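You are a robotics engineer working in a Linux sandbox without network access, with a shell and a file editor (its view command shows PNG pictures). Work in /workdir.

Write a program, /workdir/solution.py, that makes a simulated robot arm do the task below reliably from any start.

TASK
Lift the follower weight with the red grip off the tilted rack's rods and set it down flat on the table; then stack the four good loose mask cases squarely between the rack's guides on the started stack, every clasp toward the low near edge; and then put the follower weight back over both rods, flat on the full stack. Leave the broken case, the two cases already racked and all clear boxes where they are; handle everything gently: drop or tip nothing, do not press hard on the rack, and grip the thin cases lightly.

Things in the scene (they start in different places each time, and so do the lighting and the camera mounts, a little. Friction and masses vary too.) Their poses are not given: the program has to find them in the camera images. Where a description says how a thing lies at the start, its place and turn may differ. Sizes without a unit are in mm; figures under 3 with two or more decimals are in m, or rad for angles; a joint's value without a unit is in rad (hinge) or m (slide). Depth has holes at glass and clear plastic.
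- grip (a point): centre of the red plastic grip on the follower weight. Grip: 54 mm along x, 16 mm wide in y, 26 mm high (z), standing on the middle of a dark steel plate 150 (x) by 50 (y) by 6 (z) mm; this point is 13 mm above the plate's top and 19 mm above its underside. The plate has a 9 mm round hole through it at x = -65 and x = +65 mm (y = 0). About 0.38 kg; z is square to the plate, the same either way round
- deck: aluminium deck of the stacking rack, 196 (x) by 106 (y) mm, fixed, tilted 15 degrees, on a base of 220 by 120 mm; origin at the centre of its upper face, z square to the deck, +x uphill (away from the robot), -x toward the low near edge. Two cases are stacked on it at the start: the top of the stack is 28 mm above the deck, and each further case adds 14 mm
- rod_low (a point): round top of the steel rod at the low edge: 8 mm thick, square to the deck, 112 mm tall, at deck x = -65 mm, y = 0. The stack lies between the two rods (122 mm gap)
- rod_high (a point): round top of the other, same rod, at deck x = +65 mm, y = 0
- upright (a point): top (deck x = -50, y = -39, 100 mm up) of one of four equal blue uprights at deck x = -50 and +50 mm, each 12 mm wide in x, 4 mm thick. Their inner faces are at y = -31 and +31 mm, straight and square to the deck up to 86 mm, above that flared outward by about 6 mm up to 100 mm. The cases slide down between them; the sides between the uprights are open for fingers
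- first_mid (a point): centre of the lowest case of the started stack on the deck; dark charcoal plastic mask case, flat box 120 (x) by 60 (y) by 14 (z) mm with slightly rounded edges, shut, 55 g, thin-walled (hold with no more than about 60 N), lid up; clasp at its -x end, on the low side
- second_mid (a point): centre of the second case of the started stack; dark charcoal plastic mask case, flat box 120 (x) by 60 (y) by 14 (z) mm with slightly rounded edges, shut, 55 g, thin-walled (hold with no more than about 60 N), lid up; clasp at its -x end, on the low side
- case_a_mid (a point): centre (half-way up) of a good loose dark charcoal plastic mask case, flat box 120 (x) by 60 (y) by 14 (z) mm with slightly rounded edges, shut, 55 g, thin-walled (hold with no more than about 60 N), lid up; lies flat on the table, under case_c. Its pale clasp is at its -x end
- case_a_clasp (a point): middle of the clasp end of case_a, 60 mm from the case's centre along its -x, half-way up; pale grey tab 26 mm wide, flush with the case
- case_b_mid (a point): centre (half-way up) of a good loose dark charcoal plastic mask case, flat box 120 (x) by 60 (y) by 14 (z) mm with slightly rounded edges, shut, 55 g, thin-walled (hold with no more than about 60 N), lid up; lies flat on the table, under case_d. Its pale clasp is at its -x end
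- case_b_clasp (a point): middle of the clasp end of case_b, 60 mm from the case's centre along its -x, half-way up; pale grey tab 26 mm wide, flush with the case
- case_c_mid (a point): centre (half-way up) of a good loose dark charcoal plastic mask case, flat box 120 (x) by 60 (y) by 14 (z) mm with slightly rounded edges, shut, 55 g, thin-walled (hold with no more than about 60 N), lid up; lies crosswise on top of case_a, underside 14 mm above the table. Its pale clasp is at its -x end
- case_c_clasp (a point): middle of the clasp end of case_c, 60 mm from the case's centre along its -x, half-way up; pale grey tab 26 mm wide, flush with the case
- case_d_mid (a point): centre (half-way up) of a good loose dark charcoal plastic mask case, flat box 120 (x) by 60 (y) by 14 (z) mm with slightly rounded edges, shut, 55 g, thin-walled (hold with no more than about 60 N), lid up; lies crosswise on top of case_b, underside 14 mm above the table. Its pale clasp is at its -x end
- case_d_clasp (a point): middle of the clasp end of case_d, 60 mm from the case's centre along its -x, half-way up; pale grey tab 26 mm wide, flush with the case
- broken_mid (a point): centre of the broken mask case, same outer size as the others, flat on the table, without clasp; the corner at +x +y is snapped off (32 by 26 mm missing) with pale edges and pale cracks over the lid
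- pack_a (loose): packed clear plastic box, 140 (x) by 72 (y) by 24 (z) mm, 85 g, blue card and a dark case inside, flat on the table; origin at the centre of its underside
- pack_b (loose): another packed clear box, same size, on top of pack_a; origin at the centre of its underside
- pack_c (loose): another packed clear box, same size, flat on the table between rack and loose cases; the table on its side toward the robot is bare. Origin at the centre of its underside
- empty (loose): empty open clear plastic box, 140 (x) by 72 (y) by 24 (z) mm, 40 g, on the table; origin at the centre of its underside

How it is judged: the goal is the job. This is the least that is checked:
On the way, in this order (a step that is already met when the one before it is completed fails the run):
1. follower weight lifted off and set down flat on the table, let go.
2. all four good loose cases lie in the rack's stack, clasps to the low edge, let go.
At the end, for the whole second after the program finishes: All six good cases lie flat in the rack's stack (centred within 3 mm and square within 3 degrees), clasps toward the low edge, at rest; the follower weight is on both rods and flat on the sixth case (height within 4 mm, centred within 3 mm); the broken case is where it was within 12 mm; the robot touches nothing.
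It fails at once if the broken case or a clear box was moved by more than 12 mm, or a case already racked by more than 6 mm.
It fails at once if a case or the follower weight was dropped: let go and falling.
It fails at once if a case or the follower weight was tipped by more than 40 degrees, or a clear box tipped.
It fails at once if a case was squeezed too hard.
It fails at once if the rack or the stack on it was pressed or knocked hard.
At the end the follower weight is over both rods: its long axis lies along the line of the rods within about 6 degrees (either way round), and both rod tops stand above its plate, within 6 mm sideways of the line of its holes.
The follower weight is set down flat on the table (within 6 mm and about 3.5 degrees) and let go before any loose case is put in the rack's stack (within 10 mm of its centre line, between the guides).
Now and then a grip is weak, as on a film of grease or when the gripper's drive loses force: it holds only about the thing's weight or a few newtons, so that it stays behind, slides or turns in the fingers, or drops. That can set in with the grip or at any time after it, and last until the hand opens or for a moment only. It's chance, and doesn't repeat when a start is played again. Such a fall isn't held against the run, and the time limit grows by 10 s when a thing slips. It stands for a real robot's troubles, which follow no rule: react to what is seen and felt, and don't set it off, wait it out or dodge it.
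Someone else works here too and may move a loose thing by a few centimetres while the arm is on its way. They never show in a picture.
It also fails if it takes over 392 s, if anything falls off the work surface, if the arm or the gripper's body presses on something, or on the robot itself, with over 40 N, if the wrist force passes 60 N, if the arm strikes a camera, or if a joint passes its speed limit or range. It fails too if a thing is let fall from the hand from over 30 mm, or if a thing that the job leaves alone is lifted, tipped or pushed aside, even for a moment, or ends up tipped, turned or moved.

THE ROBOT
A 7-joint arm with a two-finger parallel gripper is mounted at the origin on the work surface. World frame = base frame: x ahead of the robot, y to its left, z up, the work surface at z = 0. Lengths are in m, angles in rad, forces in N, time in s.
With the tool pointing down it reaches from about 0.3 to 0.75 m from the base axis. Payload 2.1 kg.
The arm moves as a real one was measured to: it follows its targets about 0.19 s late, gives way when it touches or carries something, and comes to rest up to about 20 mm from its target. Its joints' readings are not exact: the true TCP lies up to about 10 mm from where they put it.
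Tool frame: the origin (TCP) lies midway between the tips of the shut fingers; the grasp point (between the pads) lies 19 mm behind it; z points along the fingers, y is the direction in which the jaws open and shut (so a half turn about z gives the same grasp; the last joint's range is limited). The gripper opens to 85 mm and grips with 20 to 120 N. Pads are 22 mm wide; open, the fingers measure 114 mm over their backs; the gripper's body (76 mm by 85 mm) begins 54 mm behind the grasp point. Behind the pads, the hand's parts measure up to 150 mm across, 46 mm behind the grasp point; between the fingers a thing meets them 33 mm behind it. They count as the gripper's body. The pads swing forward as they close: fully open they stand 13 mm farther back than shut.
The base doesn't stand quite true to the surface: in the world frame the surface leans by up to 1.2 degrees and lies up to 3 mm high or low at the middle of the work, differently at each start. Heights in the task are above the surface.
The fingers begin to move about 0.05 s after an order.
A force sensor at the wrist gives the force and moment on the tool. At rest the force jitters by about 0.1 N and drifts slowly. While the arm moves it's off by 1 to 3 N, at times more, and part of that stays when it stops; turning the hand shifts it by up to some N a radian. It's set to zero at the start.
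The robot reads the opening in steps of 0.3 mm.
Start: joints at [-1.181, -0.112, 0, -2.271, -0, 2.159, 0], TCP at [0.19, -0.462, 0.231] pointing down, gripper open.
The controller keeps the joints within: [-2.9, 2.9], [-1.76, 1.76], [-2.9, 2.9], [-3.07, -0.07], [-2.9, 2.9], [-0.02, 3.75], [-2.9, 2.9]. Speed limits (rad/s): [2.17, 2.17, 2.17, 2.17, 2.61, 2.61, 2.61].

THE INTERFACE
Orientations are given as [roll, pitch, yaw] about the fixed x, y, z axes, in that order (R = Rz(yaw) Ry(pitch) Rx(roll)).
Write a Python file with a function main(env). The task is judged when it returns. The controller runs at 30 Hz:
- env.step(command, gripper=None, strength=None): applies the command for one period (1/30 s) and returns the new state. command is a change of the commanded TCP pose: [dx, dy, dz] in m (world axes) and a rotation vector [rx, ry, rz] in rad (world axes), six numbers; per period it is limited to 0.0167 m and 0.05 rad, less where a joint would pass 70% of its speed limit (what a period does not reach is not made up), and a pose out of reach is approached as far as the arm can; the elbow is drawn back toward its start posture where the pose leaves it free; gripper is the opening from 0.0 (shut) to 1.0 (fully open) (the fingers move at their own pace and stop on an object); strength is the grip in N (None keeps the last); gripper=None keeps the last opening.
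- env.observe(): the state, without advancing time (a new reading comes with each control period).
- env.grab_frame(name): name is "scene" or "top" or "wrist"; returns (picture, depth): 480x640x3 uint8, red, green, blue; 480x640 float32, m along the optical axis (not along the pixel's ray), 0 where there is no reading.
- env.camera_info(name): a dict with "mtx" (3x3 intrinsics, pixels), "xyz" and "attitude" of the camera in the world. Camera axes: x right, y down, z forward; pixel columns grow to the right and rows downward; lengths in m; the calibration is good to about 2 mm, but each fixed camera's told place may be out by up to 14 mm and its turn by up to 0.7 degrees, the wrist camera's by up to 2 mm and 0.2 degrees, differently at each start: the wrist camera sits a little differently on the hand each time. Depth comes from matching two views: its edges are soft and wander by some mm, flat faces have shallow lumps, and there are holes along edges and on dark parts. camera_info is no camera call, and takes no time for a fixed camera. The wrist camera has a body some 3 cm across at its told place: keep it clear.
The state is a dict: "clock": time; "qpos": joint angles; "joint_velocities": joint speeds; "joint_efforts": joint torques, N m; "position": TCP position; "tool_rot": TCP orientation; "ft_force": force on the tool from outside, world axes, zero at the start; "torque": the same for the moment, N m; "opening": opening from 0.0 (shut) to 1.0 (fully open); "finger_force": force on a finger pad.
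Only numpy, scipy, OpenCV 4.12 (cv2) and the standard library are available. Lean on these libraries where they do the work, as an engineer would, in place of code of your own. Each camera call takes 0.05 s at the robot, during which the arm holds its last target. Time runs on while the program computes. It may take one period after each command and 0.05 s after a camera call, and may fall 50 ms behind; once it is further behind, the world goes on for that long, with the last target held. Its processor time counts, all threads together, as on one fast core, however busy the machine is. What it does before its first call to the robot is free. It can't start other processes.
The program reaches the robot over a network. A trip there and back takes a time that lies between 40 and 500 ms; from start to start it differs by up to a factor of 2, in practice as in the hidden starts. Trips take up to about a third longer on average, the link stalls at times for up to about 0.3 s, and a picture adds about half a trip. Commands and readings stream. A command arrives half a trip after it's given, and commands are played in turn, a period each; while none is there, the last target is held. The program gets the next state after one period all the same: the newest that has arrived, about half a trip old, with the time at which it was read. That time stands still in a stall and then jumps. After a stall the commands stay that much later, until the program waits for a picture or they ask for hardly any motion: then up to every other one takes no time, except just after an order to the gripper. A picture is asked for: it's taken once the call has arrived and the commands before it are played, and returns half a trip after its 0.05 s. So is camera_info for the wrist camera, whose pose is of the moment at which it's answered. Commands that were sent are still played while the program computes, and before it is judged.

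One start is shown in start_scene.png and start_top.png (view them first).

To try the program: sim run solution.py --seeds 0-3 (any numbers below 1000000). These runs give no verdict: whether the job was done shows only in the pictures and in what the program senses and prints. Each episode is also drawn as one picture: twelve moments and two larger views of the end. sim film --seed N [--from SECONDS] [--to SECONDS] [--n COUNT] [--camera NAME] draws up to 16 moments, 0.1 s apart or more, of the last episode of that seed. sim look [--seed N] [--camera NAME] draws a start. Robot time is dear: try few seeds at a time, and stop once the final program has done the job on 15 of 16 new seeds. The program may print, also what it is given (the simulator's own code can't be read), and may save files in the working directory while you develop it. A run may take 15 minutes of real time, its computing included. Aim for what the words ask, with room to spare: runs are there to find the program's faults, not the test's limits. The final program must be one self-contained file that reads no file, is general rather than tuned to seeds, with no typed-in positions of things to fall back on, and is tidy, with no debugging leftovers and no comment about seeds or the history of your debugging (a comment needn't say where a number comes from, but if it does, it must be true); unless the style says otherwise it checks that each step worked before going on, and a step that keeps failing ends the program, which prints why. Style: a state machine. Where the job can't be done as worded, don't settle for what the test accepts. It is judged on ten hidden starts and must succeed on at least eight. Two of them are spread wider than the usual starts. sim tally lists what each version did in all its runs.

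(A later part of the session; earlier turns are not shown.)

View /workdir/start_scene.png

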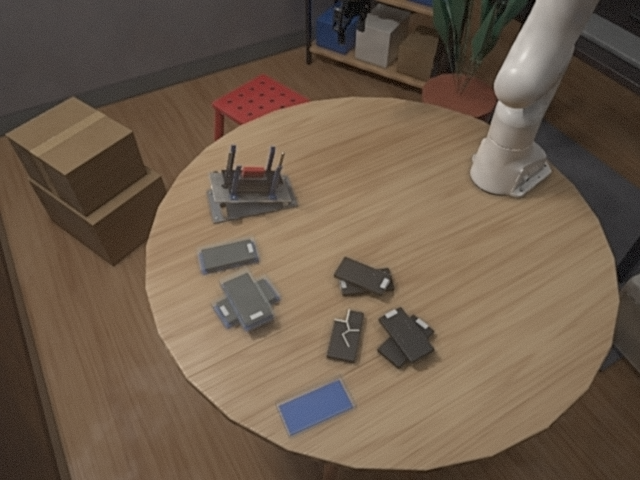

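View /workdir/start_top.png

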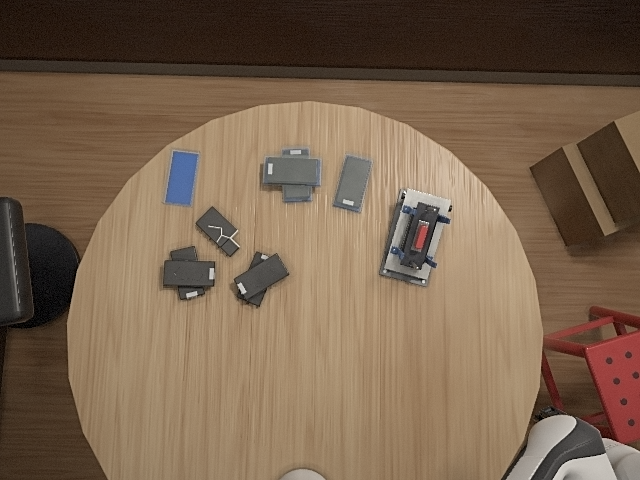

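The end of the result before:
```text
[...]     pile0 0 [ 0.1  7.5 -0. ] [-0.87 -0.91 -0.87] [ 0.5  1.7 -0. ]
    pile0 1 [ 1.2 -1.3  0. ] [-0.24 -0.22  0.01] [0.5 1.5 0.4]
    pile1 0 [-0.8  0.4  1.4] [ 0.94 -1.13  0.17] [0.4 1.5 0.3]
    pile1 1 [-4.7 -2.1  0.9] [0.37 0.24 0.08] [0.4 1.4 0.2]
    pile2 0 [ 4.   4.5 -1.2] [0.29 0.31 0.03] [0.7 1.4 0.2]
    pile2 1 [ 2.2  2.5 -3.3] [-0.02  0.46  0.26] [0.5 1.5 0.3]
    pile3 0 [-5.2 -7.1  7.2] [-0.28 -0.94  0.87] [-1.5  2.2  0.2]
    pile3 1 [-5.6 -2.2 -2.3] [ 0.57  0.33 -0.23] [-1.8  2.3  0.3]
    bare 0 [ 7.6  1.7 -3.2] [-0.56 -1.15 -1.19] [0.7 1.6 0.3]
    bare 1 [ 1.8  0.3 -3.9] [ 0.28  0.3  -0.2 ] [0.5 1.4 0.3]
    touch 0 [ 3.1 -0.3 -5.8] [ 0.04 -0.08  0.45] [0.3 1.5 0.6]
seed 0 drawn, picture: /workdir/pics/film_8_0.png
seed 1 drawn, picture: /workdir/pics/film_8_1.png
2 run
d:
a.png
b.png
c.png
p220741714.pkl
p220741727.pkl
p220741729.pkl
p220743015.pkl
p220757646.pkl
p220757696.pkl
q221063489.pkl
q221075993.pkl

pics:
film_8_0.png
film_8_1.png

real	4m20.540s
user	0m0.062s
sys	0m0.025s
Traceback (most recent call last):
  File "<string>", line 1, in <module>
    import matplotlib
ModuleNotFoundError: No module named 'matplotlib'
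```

```bash
cd /workdir; cat > v2.py <<'E'
import pickle,glob,cv2,numpy as np
log,fr=pickle.load(open('d/q221063489.pkl','rb'))
ims=[];ds=[]
for t,im,d,ci,s in fr[1:]:
    i=im[...,::-1].copy(); cv2.putText(i,t+' %.3f'%s['opening'],(5,20),0,.7,(0,255,0),2); ims.append(i)
    c=cv2.applyColorMap(np.clip((d-.05)/.35*255,0,255).astype(np.uint8),cv2.COLORMAP_JET);c[d==0]=0; ds.append(c)
print(len(ims))
def grid(l,idx): return np.vstack([np.hstack([l[i] for i in idx[k:k+3]]) for k in range(0,len(idx),3)])
cv2.imwrite('d/a.png',grid(ims,[0,1,3,5,6,8,9,10,11]))
cv2.imwrite('d/b.png',grid(ds,[0,1,3,5,6,8,9,10,11]))
E
python3 v2.py
```

View /workdir/d/a.png

View /workdir/d/b.png

View /workdir/pics/film_8_0.png

```text
15
```

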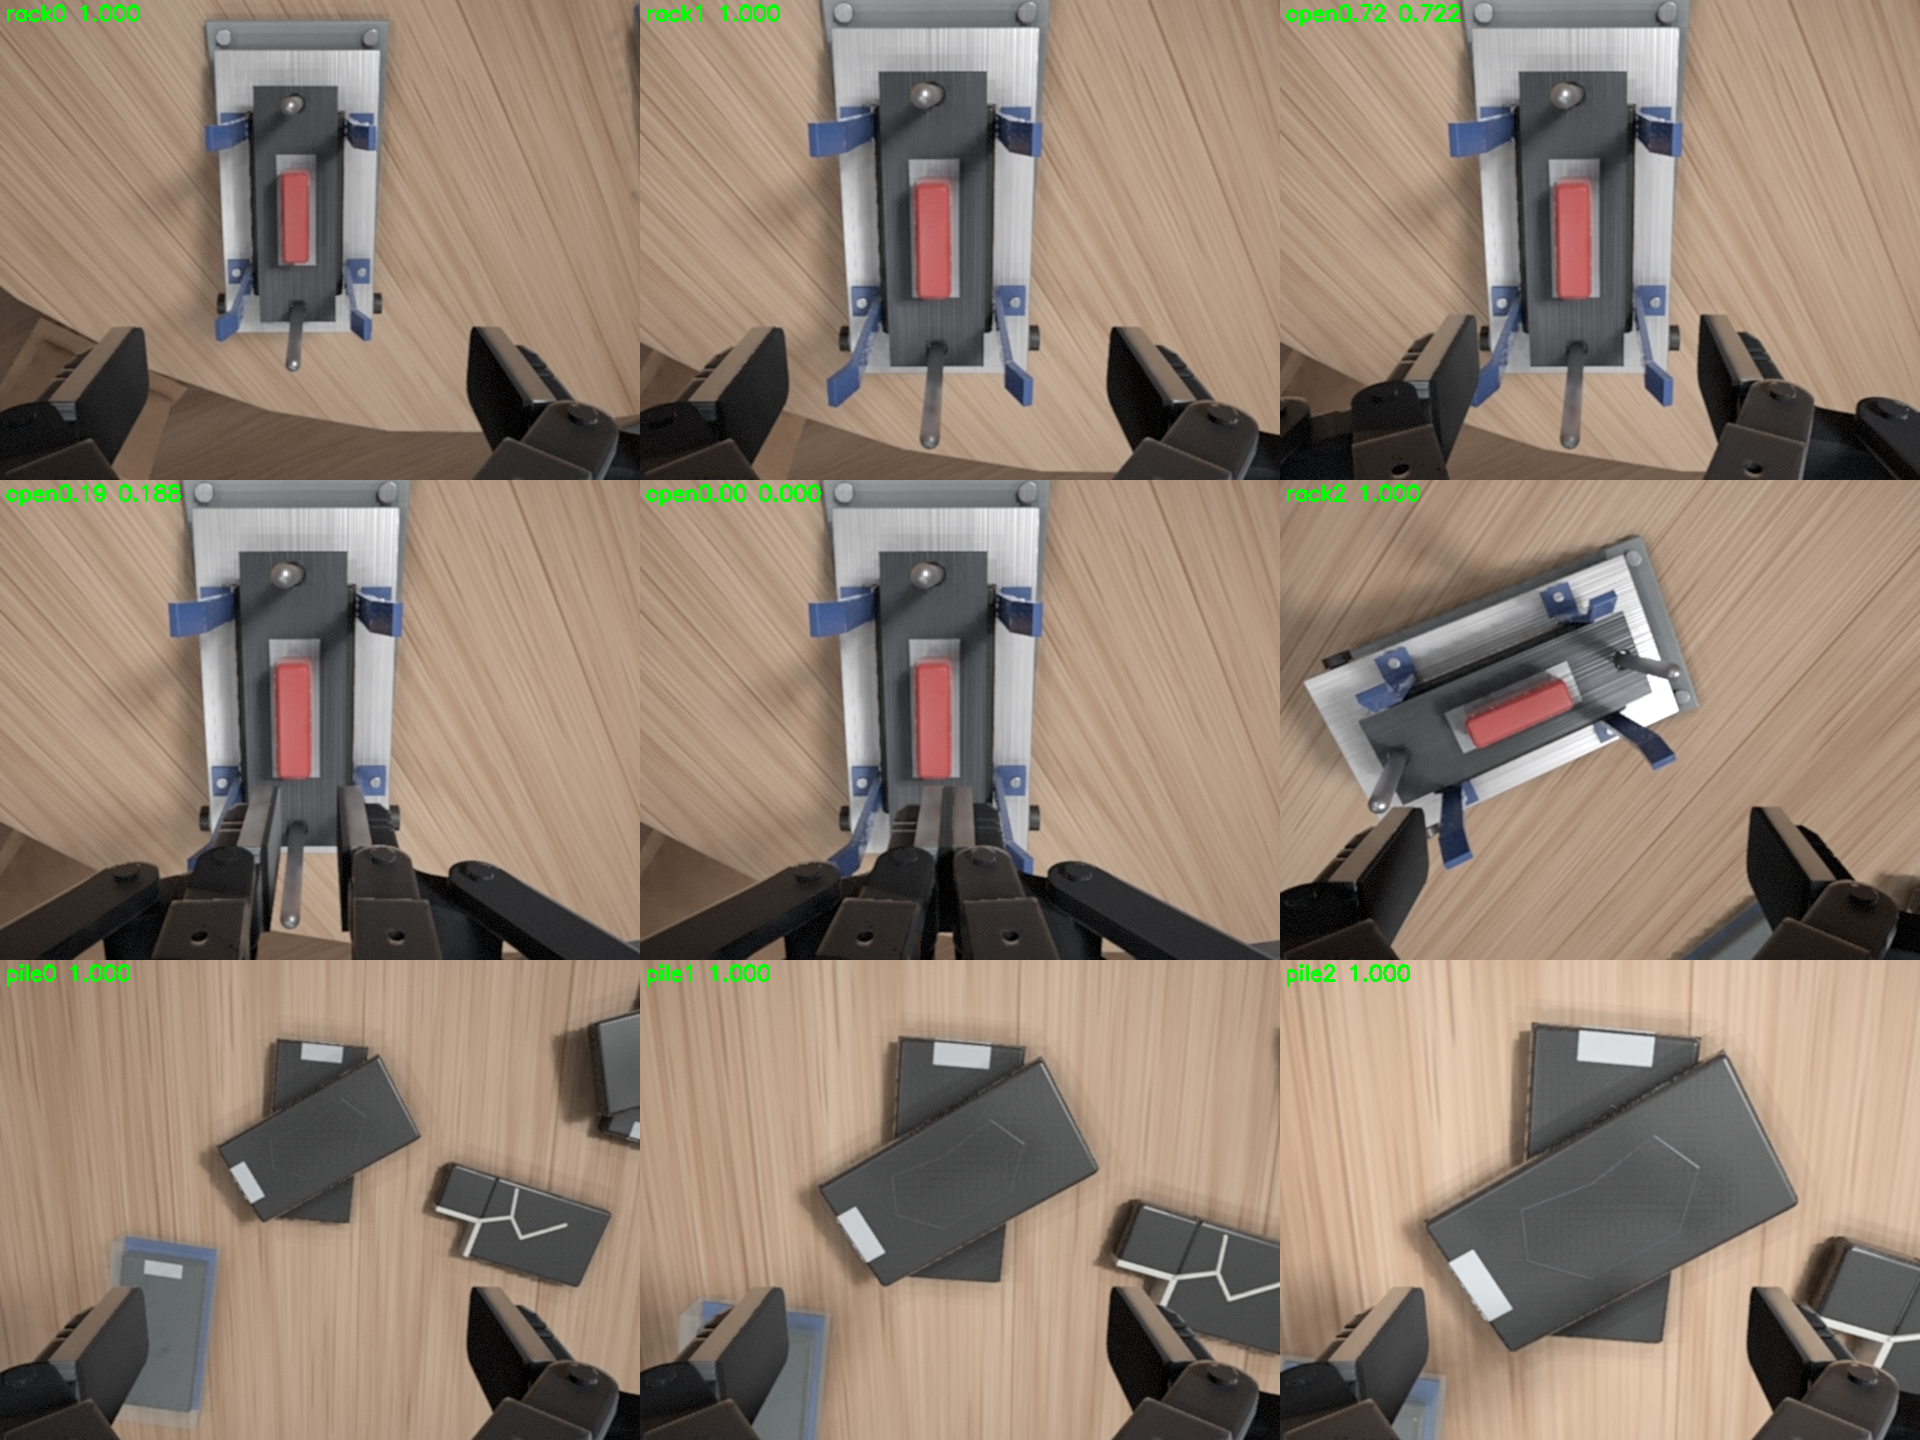

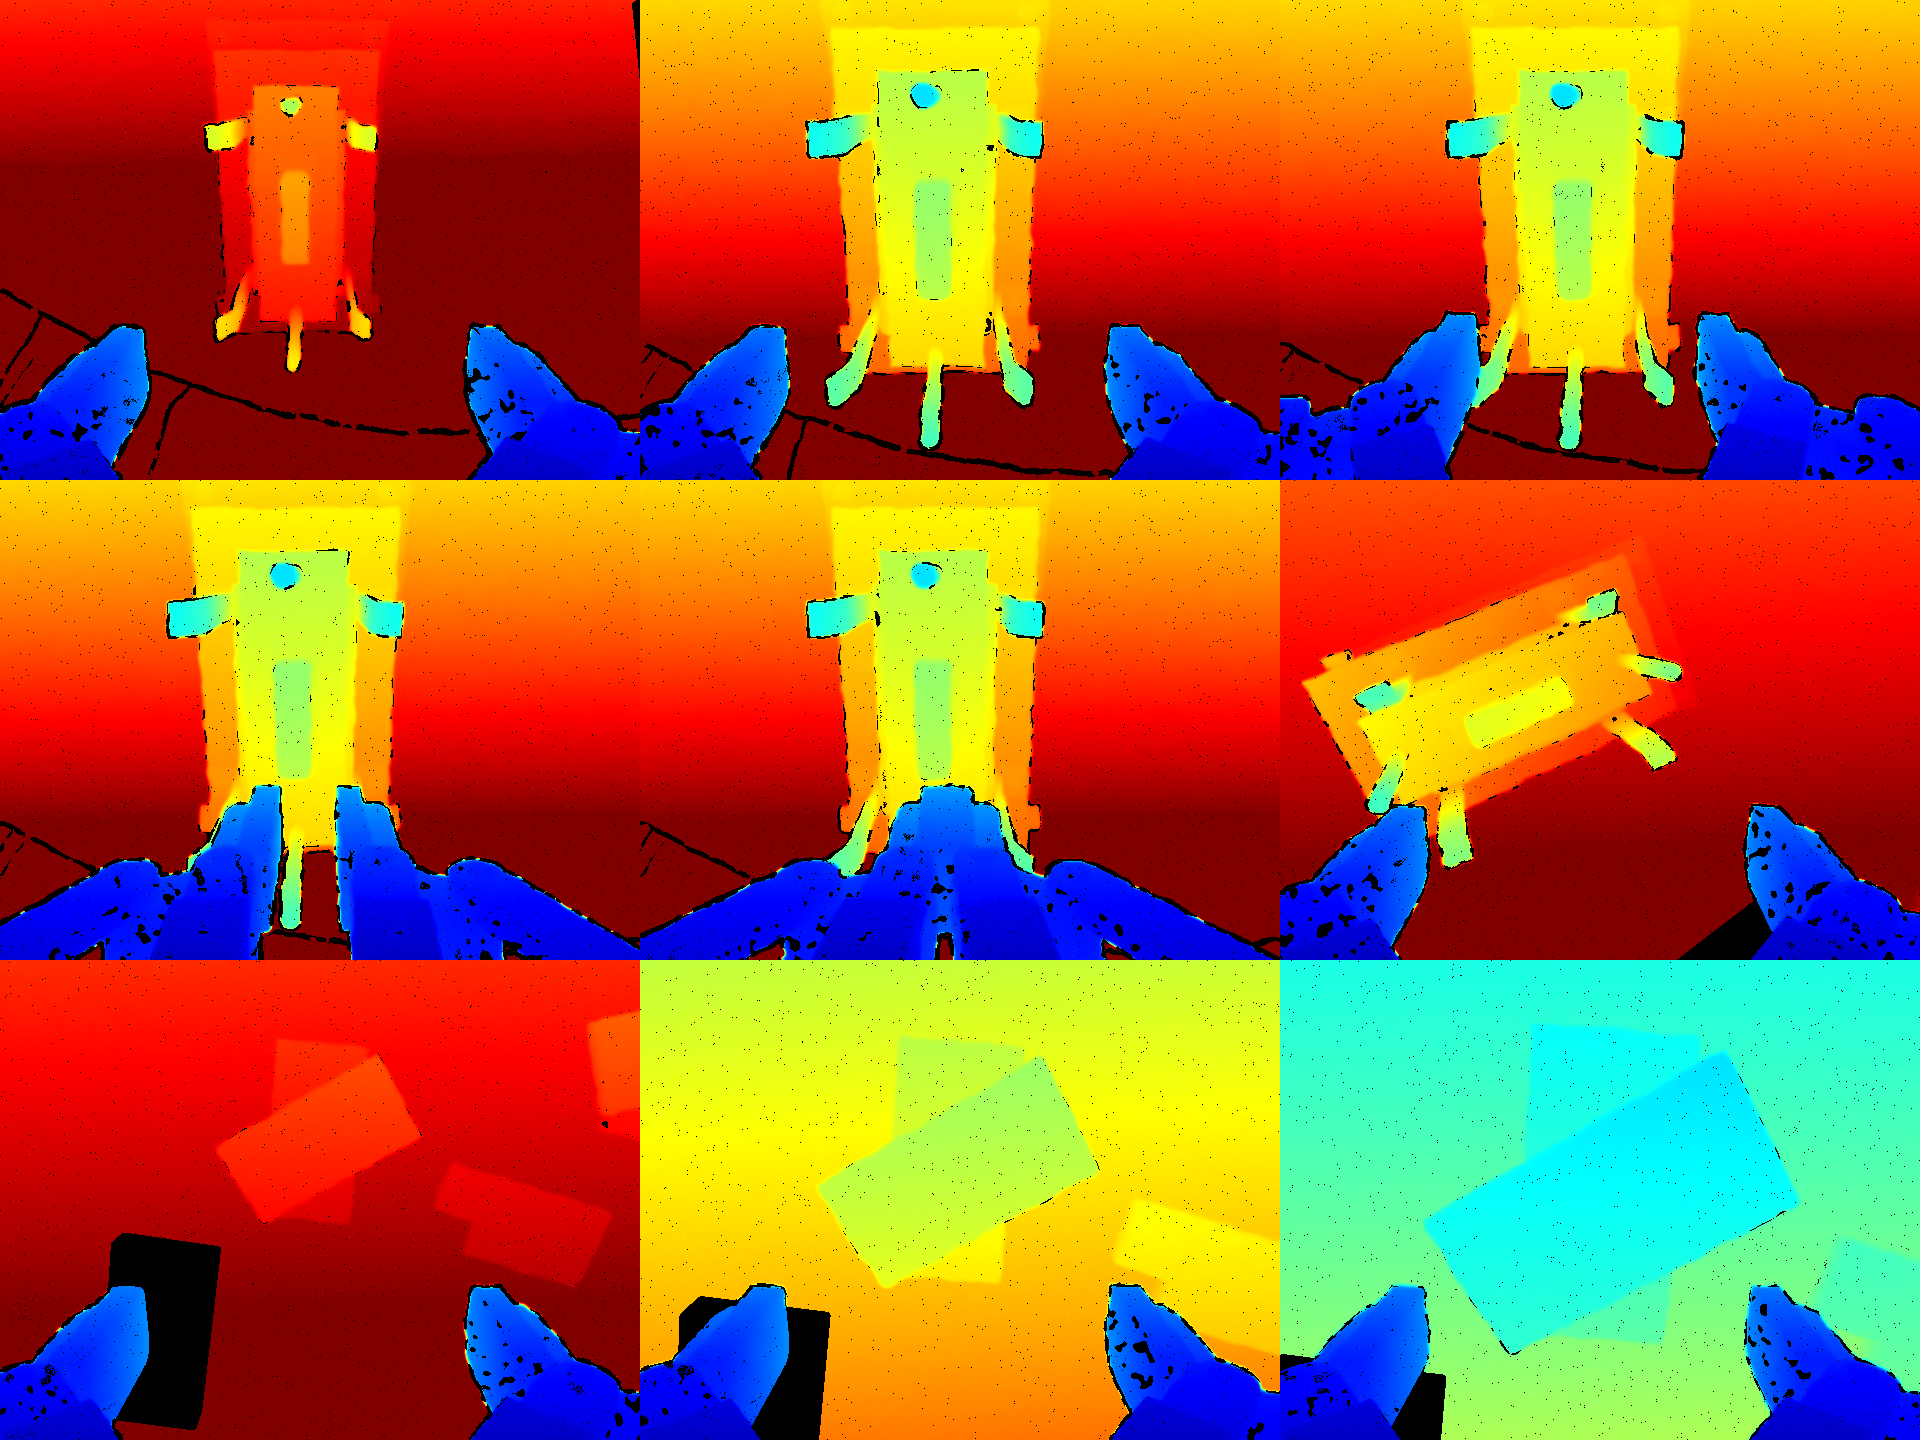

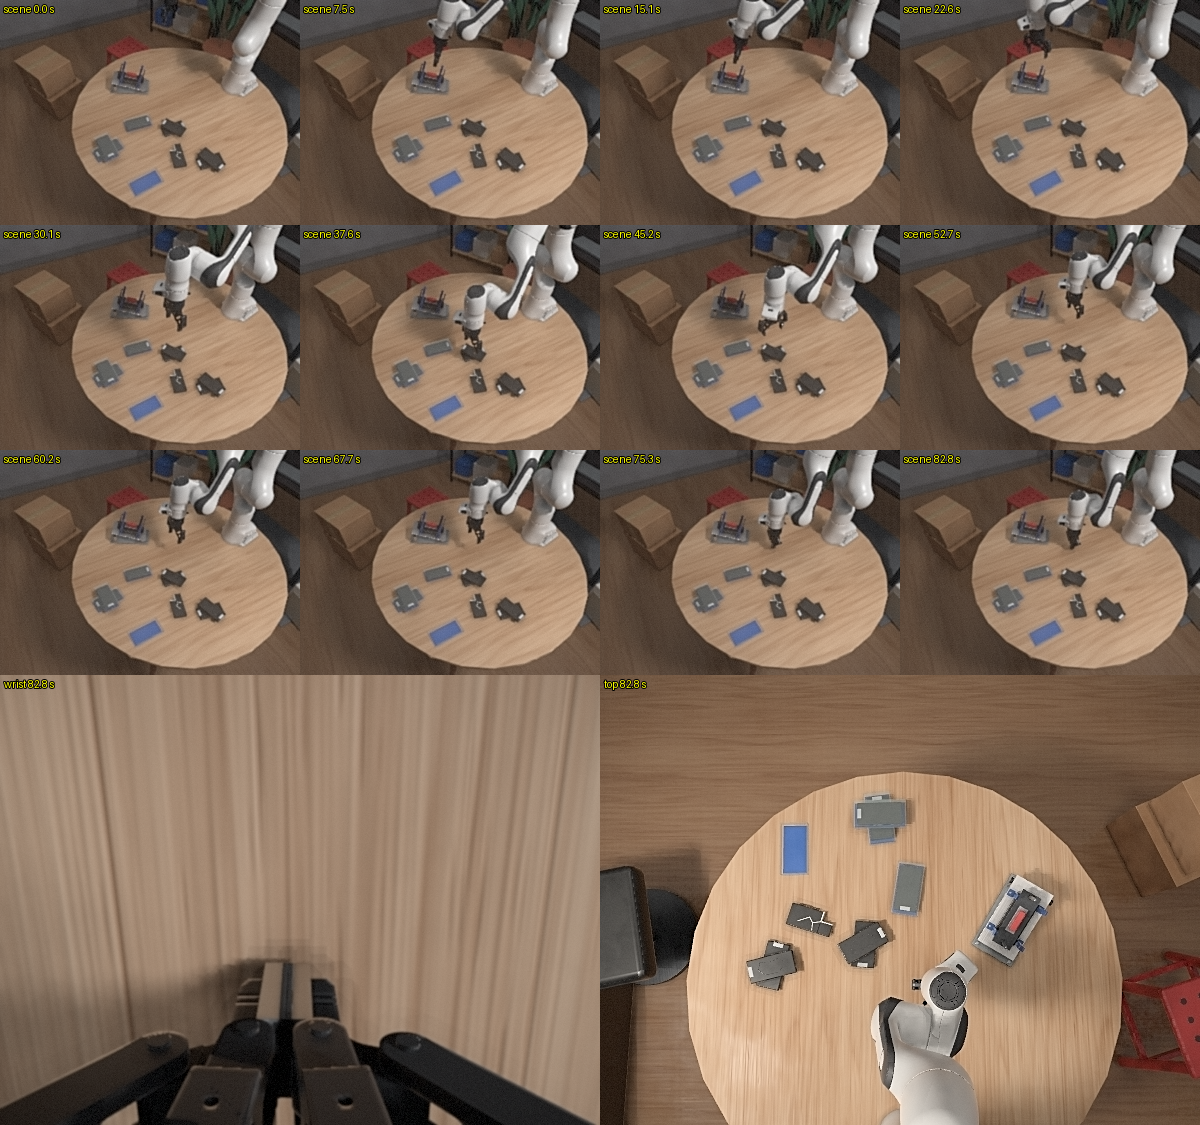

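```bash
cd /workdir; cat > plot.py <<'E'
import cv2,numpy as np
C=[(0,0,255),(0,160,0),(255,0,0),(0,160,200),(200,0,200),(160,160,0),(0,0,0)]
def plot(rows,fn,W=1800,H=260):
    out=[]
    for name,t,Y in rows:
        Y=np.array(Y).reshape(len(t),-1);t=np.array(t);im=np.full((H,W,3),255,np.uint8)
        lo,hi=np.nanmin(Y),np.nanmax(Y)+1e-9
        fx=lambda x:(60+(x-t[0])/(t[-1]-t[0])*(W-70)); fy=lambda y:(H-20-(y-lo)/(hi-lo)*(H-40))
        def ticks(a,b,n):
            s=10**np.floor(np.log10((b-a)/n)); s*=min([k for k in (1,2,5,10) if (b-a)/(s*k)<=n]); return np.arange(np.ceil(a/s)*s,b,s)
        for y in ticks(lo,hi,8): cv2.line(im,(60,int(fy(y))),(W,int(fy(y))),(220,)*3); cv2.putText(im,'%.3g'%y,(0,int(fy(y))+4),0,.45,(0,0,0))
        for x in ticks(t[0],t[-1],30): cv2.line(im,(int(fx(x)),0),(int(fx(x)),H),(220,)*3); cv2.putText(im,'%.4g'%x,(int(fx(x)),H-4),0,.45,(0,0,0))
        for k in range(Y.shape[1]): cv2.polylines(im,[np.c_[fx(t),fy(Y[:,k])].astype(np.int32)],False,C[k%7],1,cv2.LINE_AA)
        cv2.putText(im,name,(70,15),0,.55,(0,0,0)); out.append(im)
    cv2.imwrite(fn,np.vstack(out))
E
cat > v3.py <<'E'
import pickle,numpy as np
from plot import plot
from scipy.spatial.transform import Rotation as Ro
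np.set_printoptions(precision=4,suppress=True,linewidth=150)
for f in ['d/q221075993.pkl','d/q221063489.pkl']:
  log,fr=pickle.load(open(f,'rb'))
  for t,im,d,ci,s in fr[1::4]:
    R=Ro.from_euler('xyz',s['tool_rot']);print(t,R.inv().apply(ci['xyz']-s['position']),(R.inv()*Ro.from_euler('xyz',ci['attitude'])).as_euler('xyz'),s['qpos'])
tag=np.array([l[0] for l in log]);pc=np.array([l[1] for l in log]);S=lambda k:np.array([l[3][k] for l in log])
p=S('position');t=S('clock');i=np.arange(len(t))/30
m=np.array([x[:4] in('ramp',) for x in tag]);m2=tag=='touch';m2[np.nonzero(m2)[0][:70]]=0
m3=np.array([x[:4] in('rack','open') for x in tag])
plot([('ramp',i[m],np.c_[pc[m]-pc[m][0],p[m]-p[m][0]]*1e3),('F',i[m],S('ft_force')[m]),('touch',i[m2],np.c_[pc[m2]-[.38,-.08,0],p[m2]-[.38,-.08,0]]*1e3),('F',i[m2],S('ft_force')[m2]),('err',i[m3],np.clip((pc-p)[m3]*1e3,-20,20)),('F',i,S('ft_force')),('T',i,S('torque'))],'d/a.png')
E
python3 v3.py
```

View /workdir/d/a.png

```text
rack0 [-0.0679 -0.0047 -0.1422] [-0.2728  0.0004 -1.5719] [-0.4977 -0.088   0.0828 -2.2869  0.1941  2.4226 -0.6114]
open0.45 [-0.0679 -0.0047 -0.1422] [-0.2728  0.0004 -1.5719] [-0.4275  0.0677  0.0374 -2.2898  0.2165  2.5879 -0.6282]
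rack2 [-0.0679 -0.0047 -0.1422] [-0.2728  0.0004 -1.5719] [-0.4014  0.1286  0.0351 -2.0471 -0.001   2.1753 -1.6444]
pile3 [-0.0679 -0.0047 -0.1422] [-0.2728  0.0004 -1.5719] [ 0.5674  0.4317  0.0899 -1.8303 -0.0645  2.2565 -1.3143]
rack0 [-0.0679 -0.0047 -0.1422] [-0.2728  0.0004 -1.5719] [-0.5947 -0.1348  0.1334 -2.3065 -0.0024  2.4331  0.0788]
open0.45 [-0.0679 -0.0047 -0.1422] [-0.2728  0.0004 -1.5719] [-0.4941  0.0233  0.0304 -2.3118 -0.0397  2.5997  0.1052]
rack2 [-0.0679 -0.0047 -0.1422] [-0.2728  0.0004 -1.5718] [-0.4767  0.104   0.0095 -2.0365  0.0017  2.1405 -1.1335]
pile3 [-0.0679 -0.0047 -0.1422] [-0.2728  0.0005 -1.5719] [ 0.1287  0.0843  0.0596 -2.3151  0.0067  2.3984 -1.8131]
```

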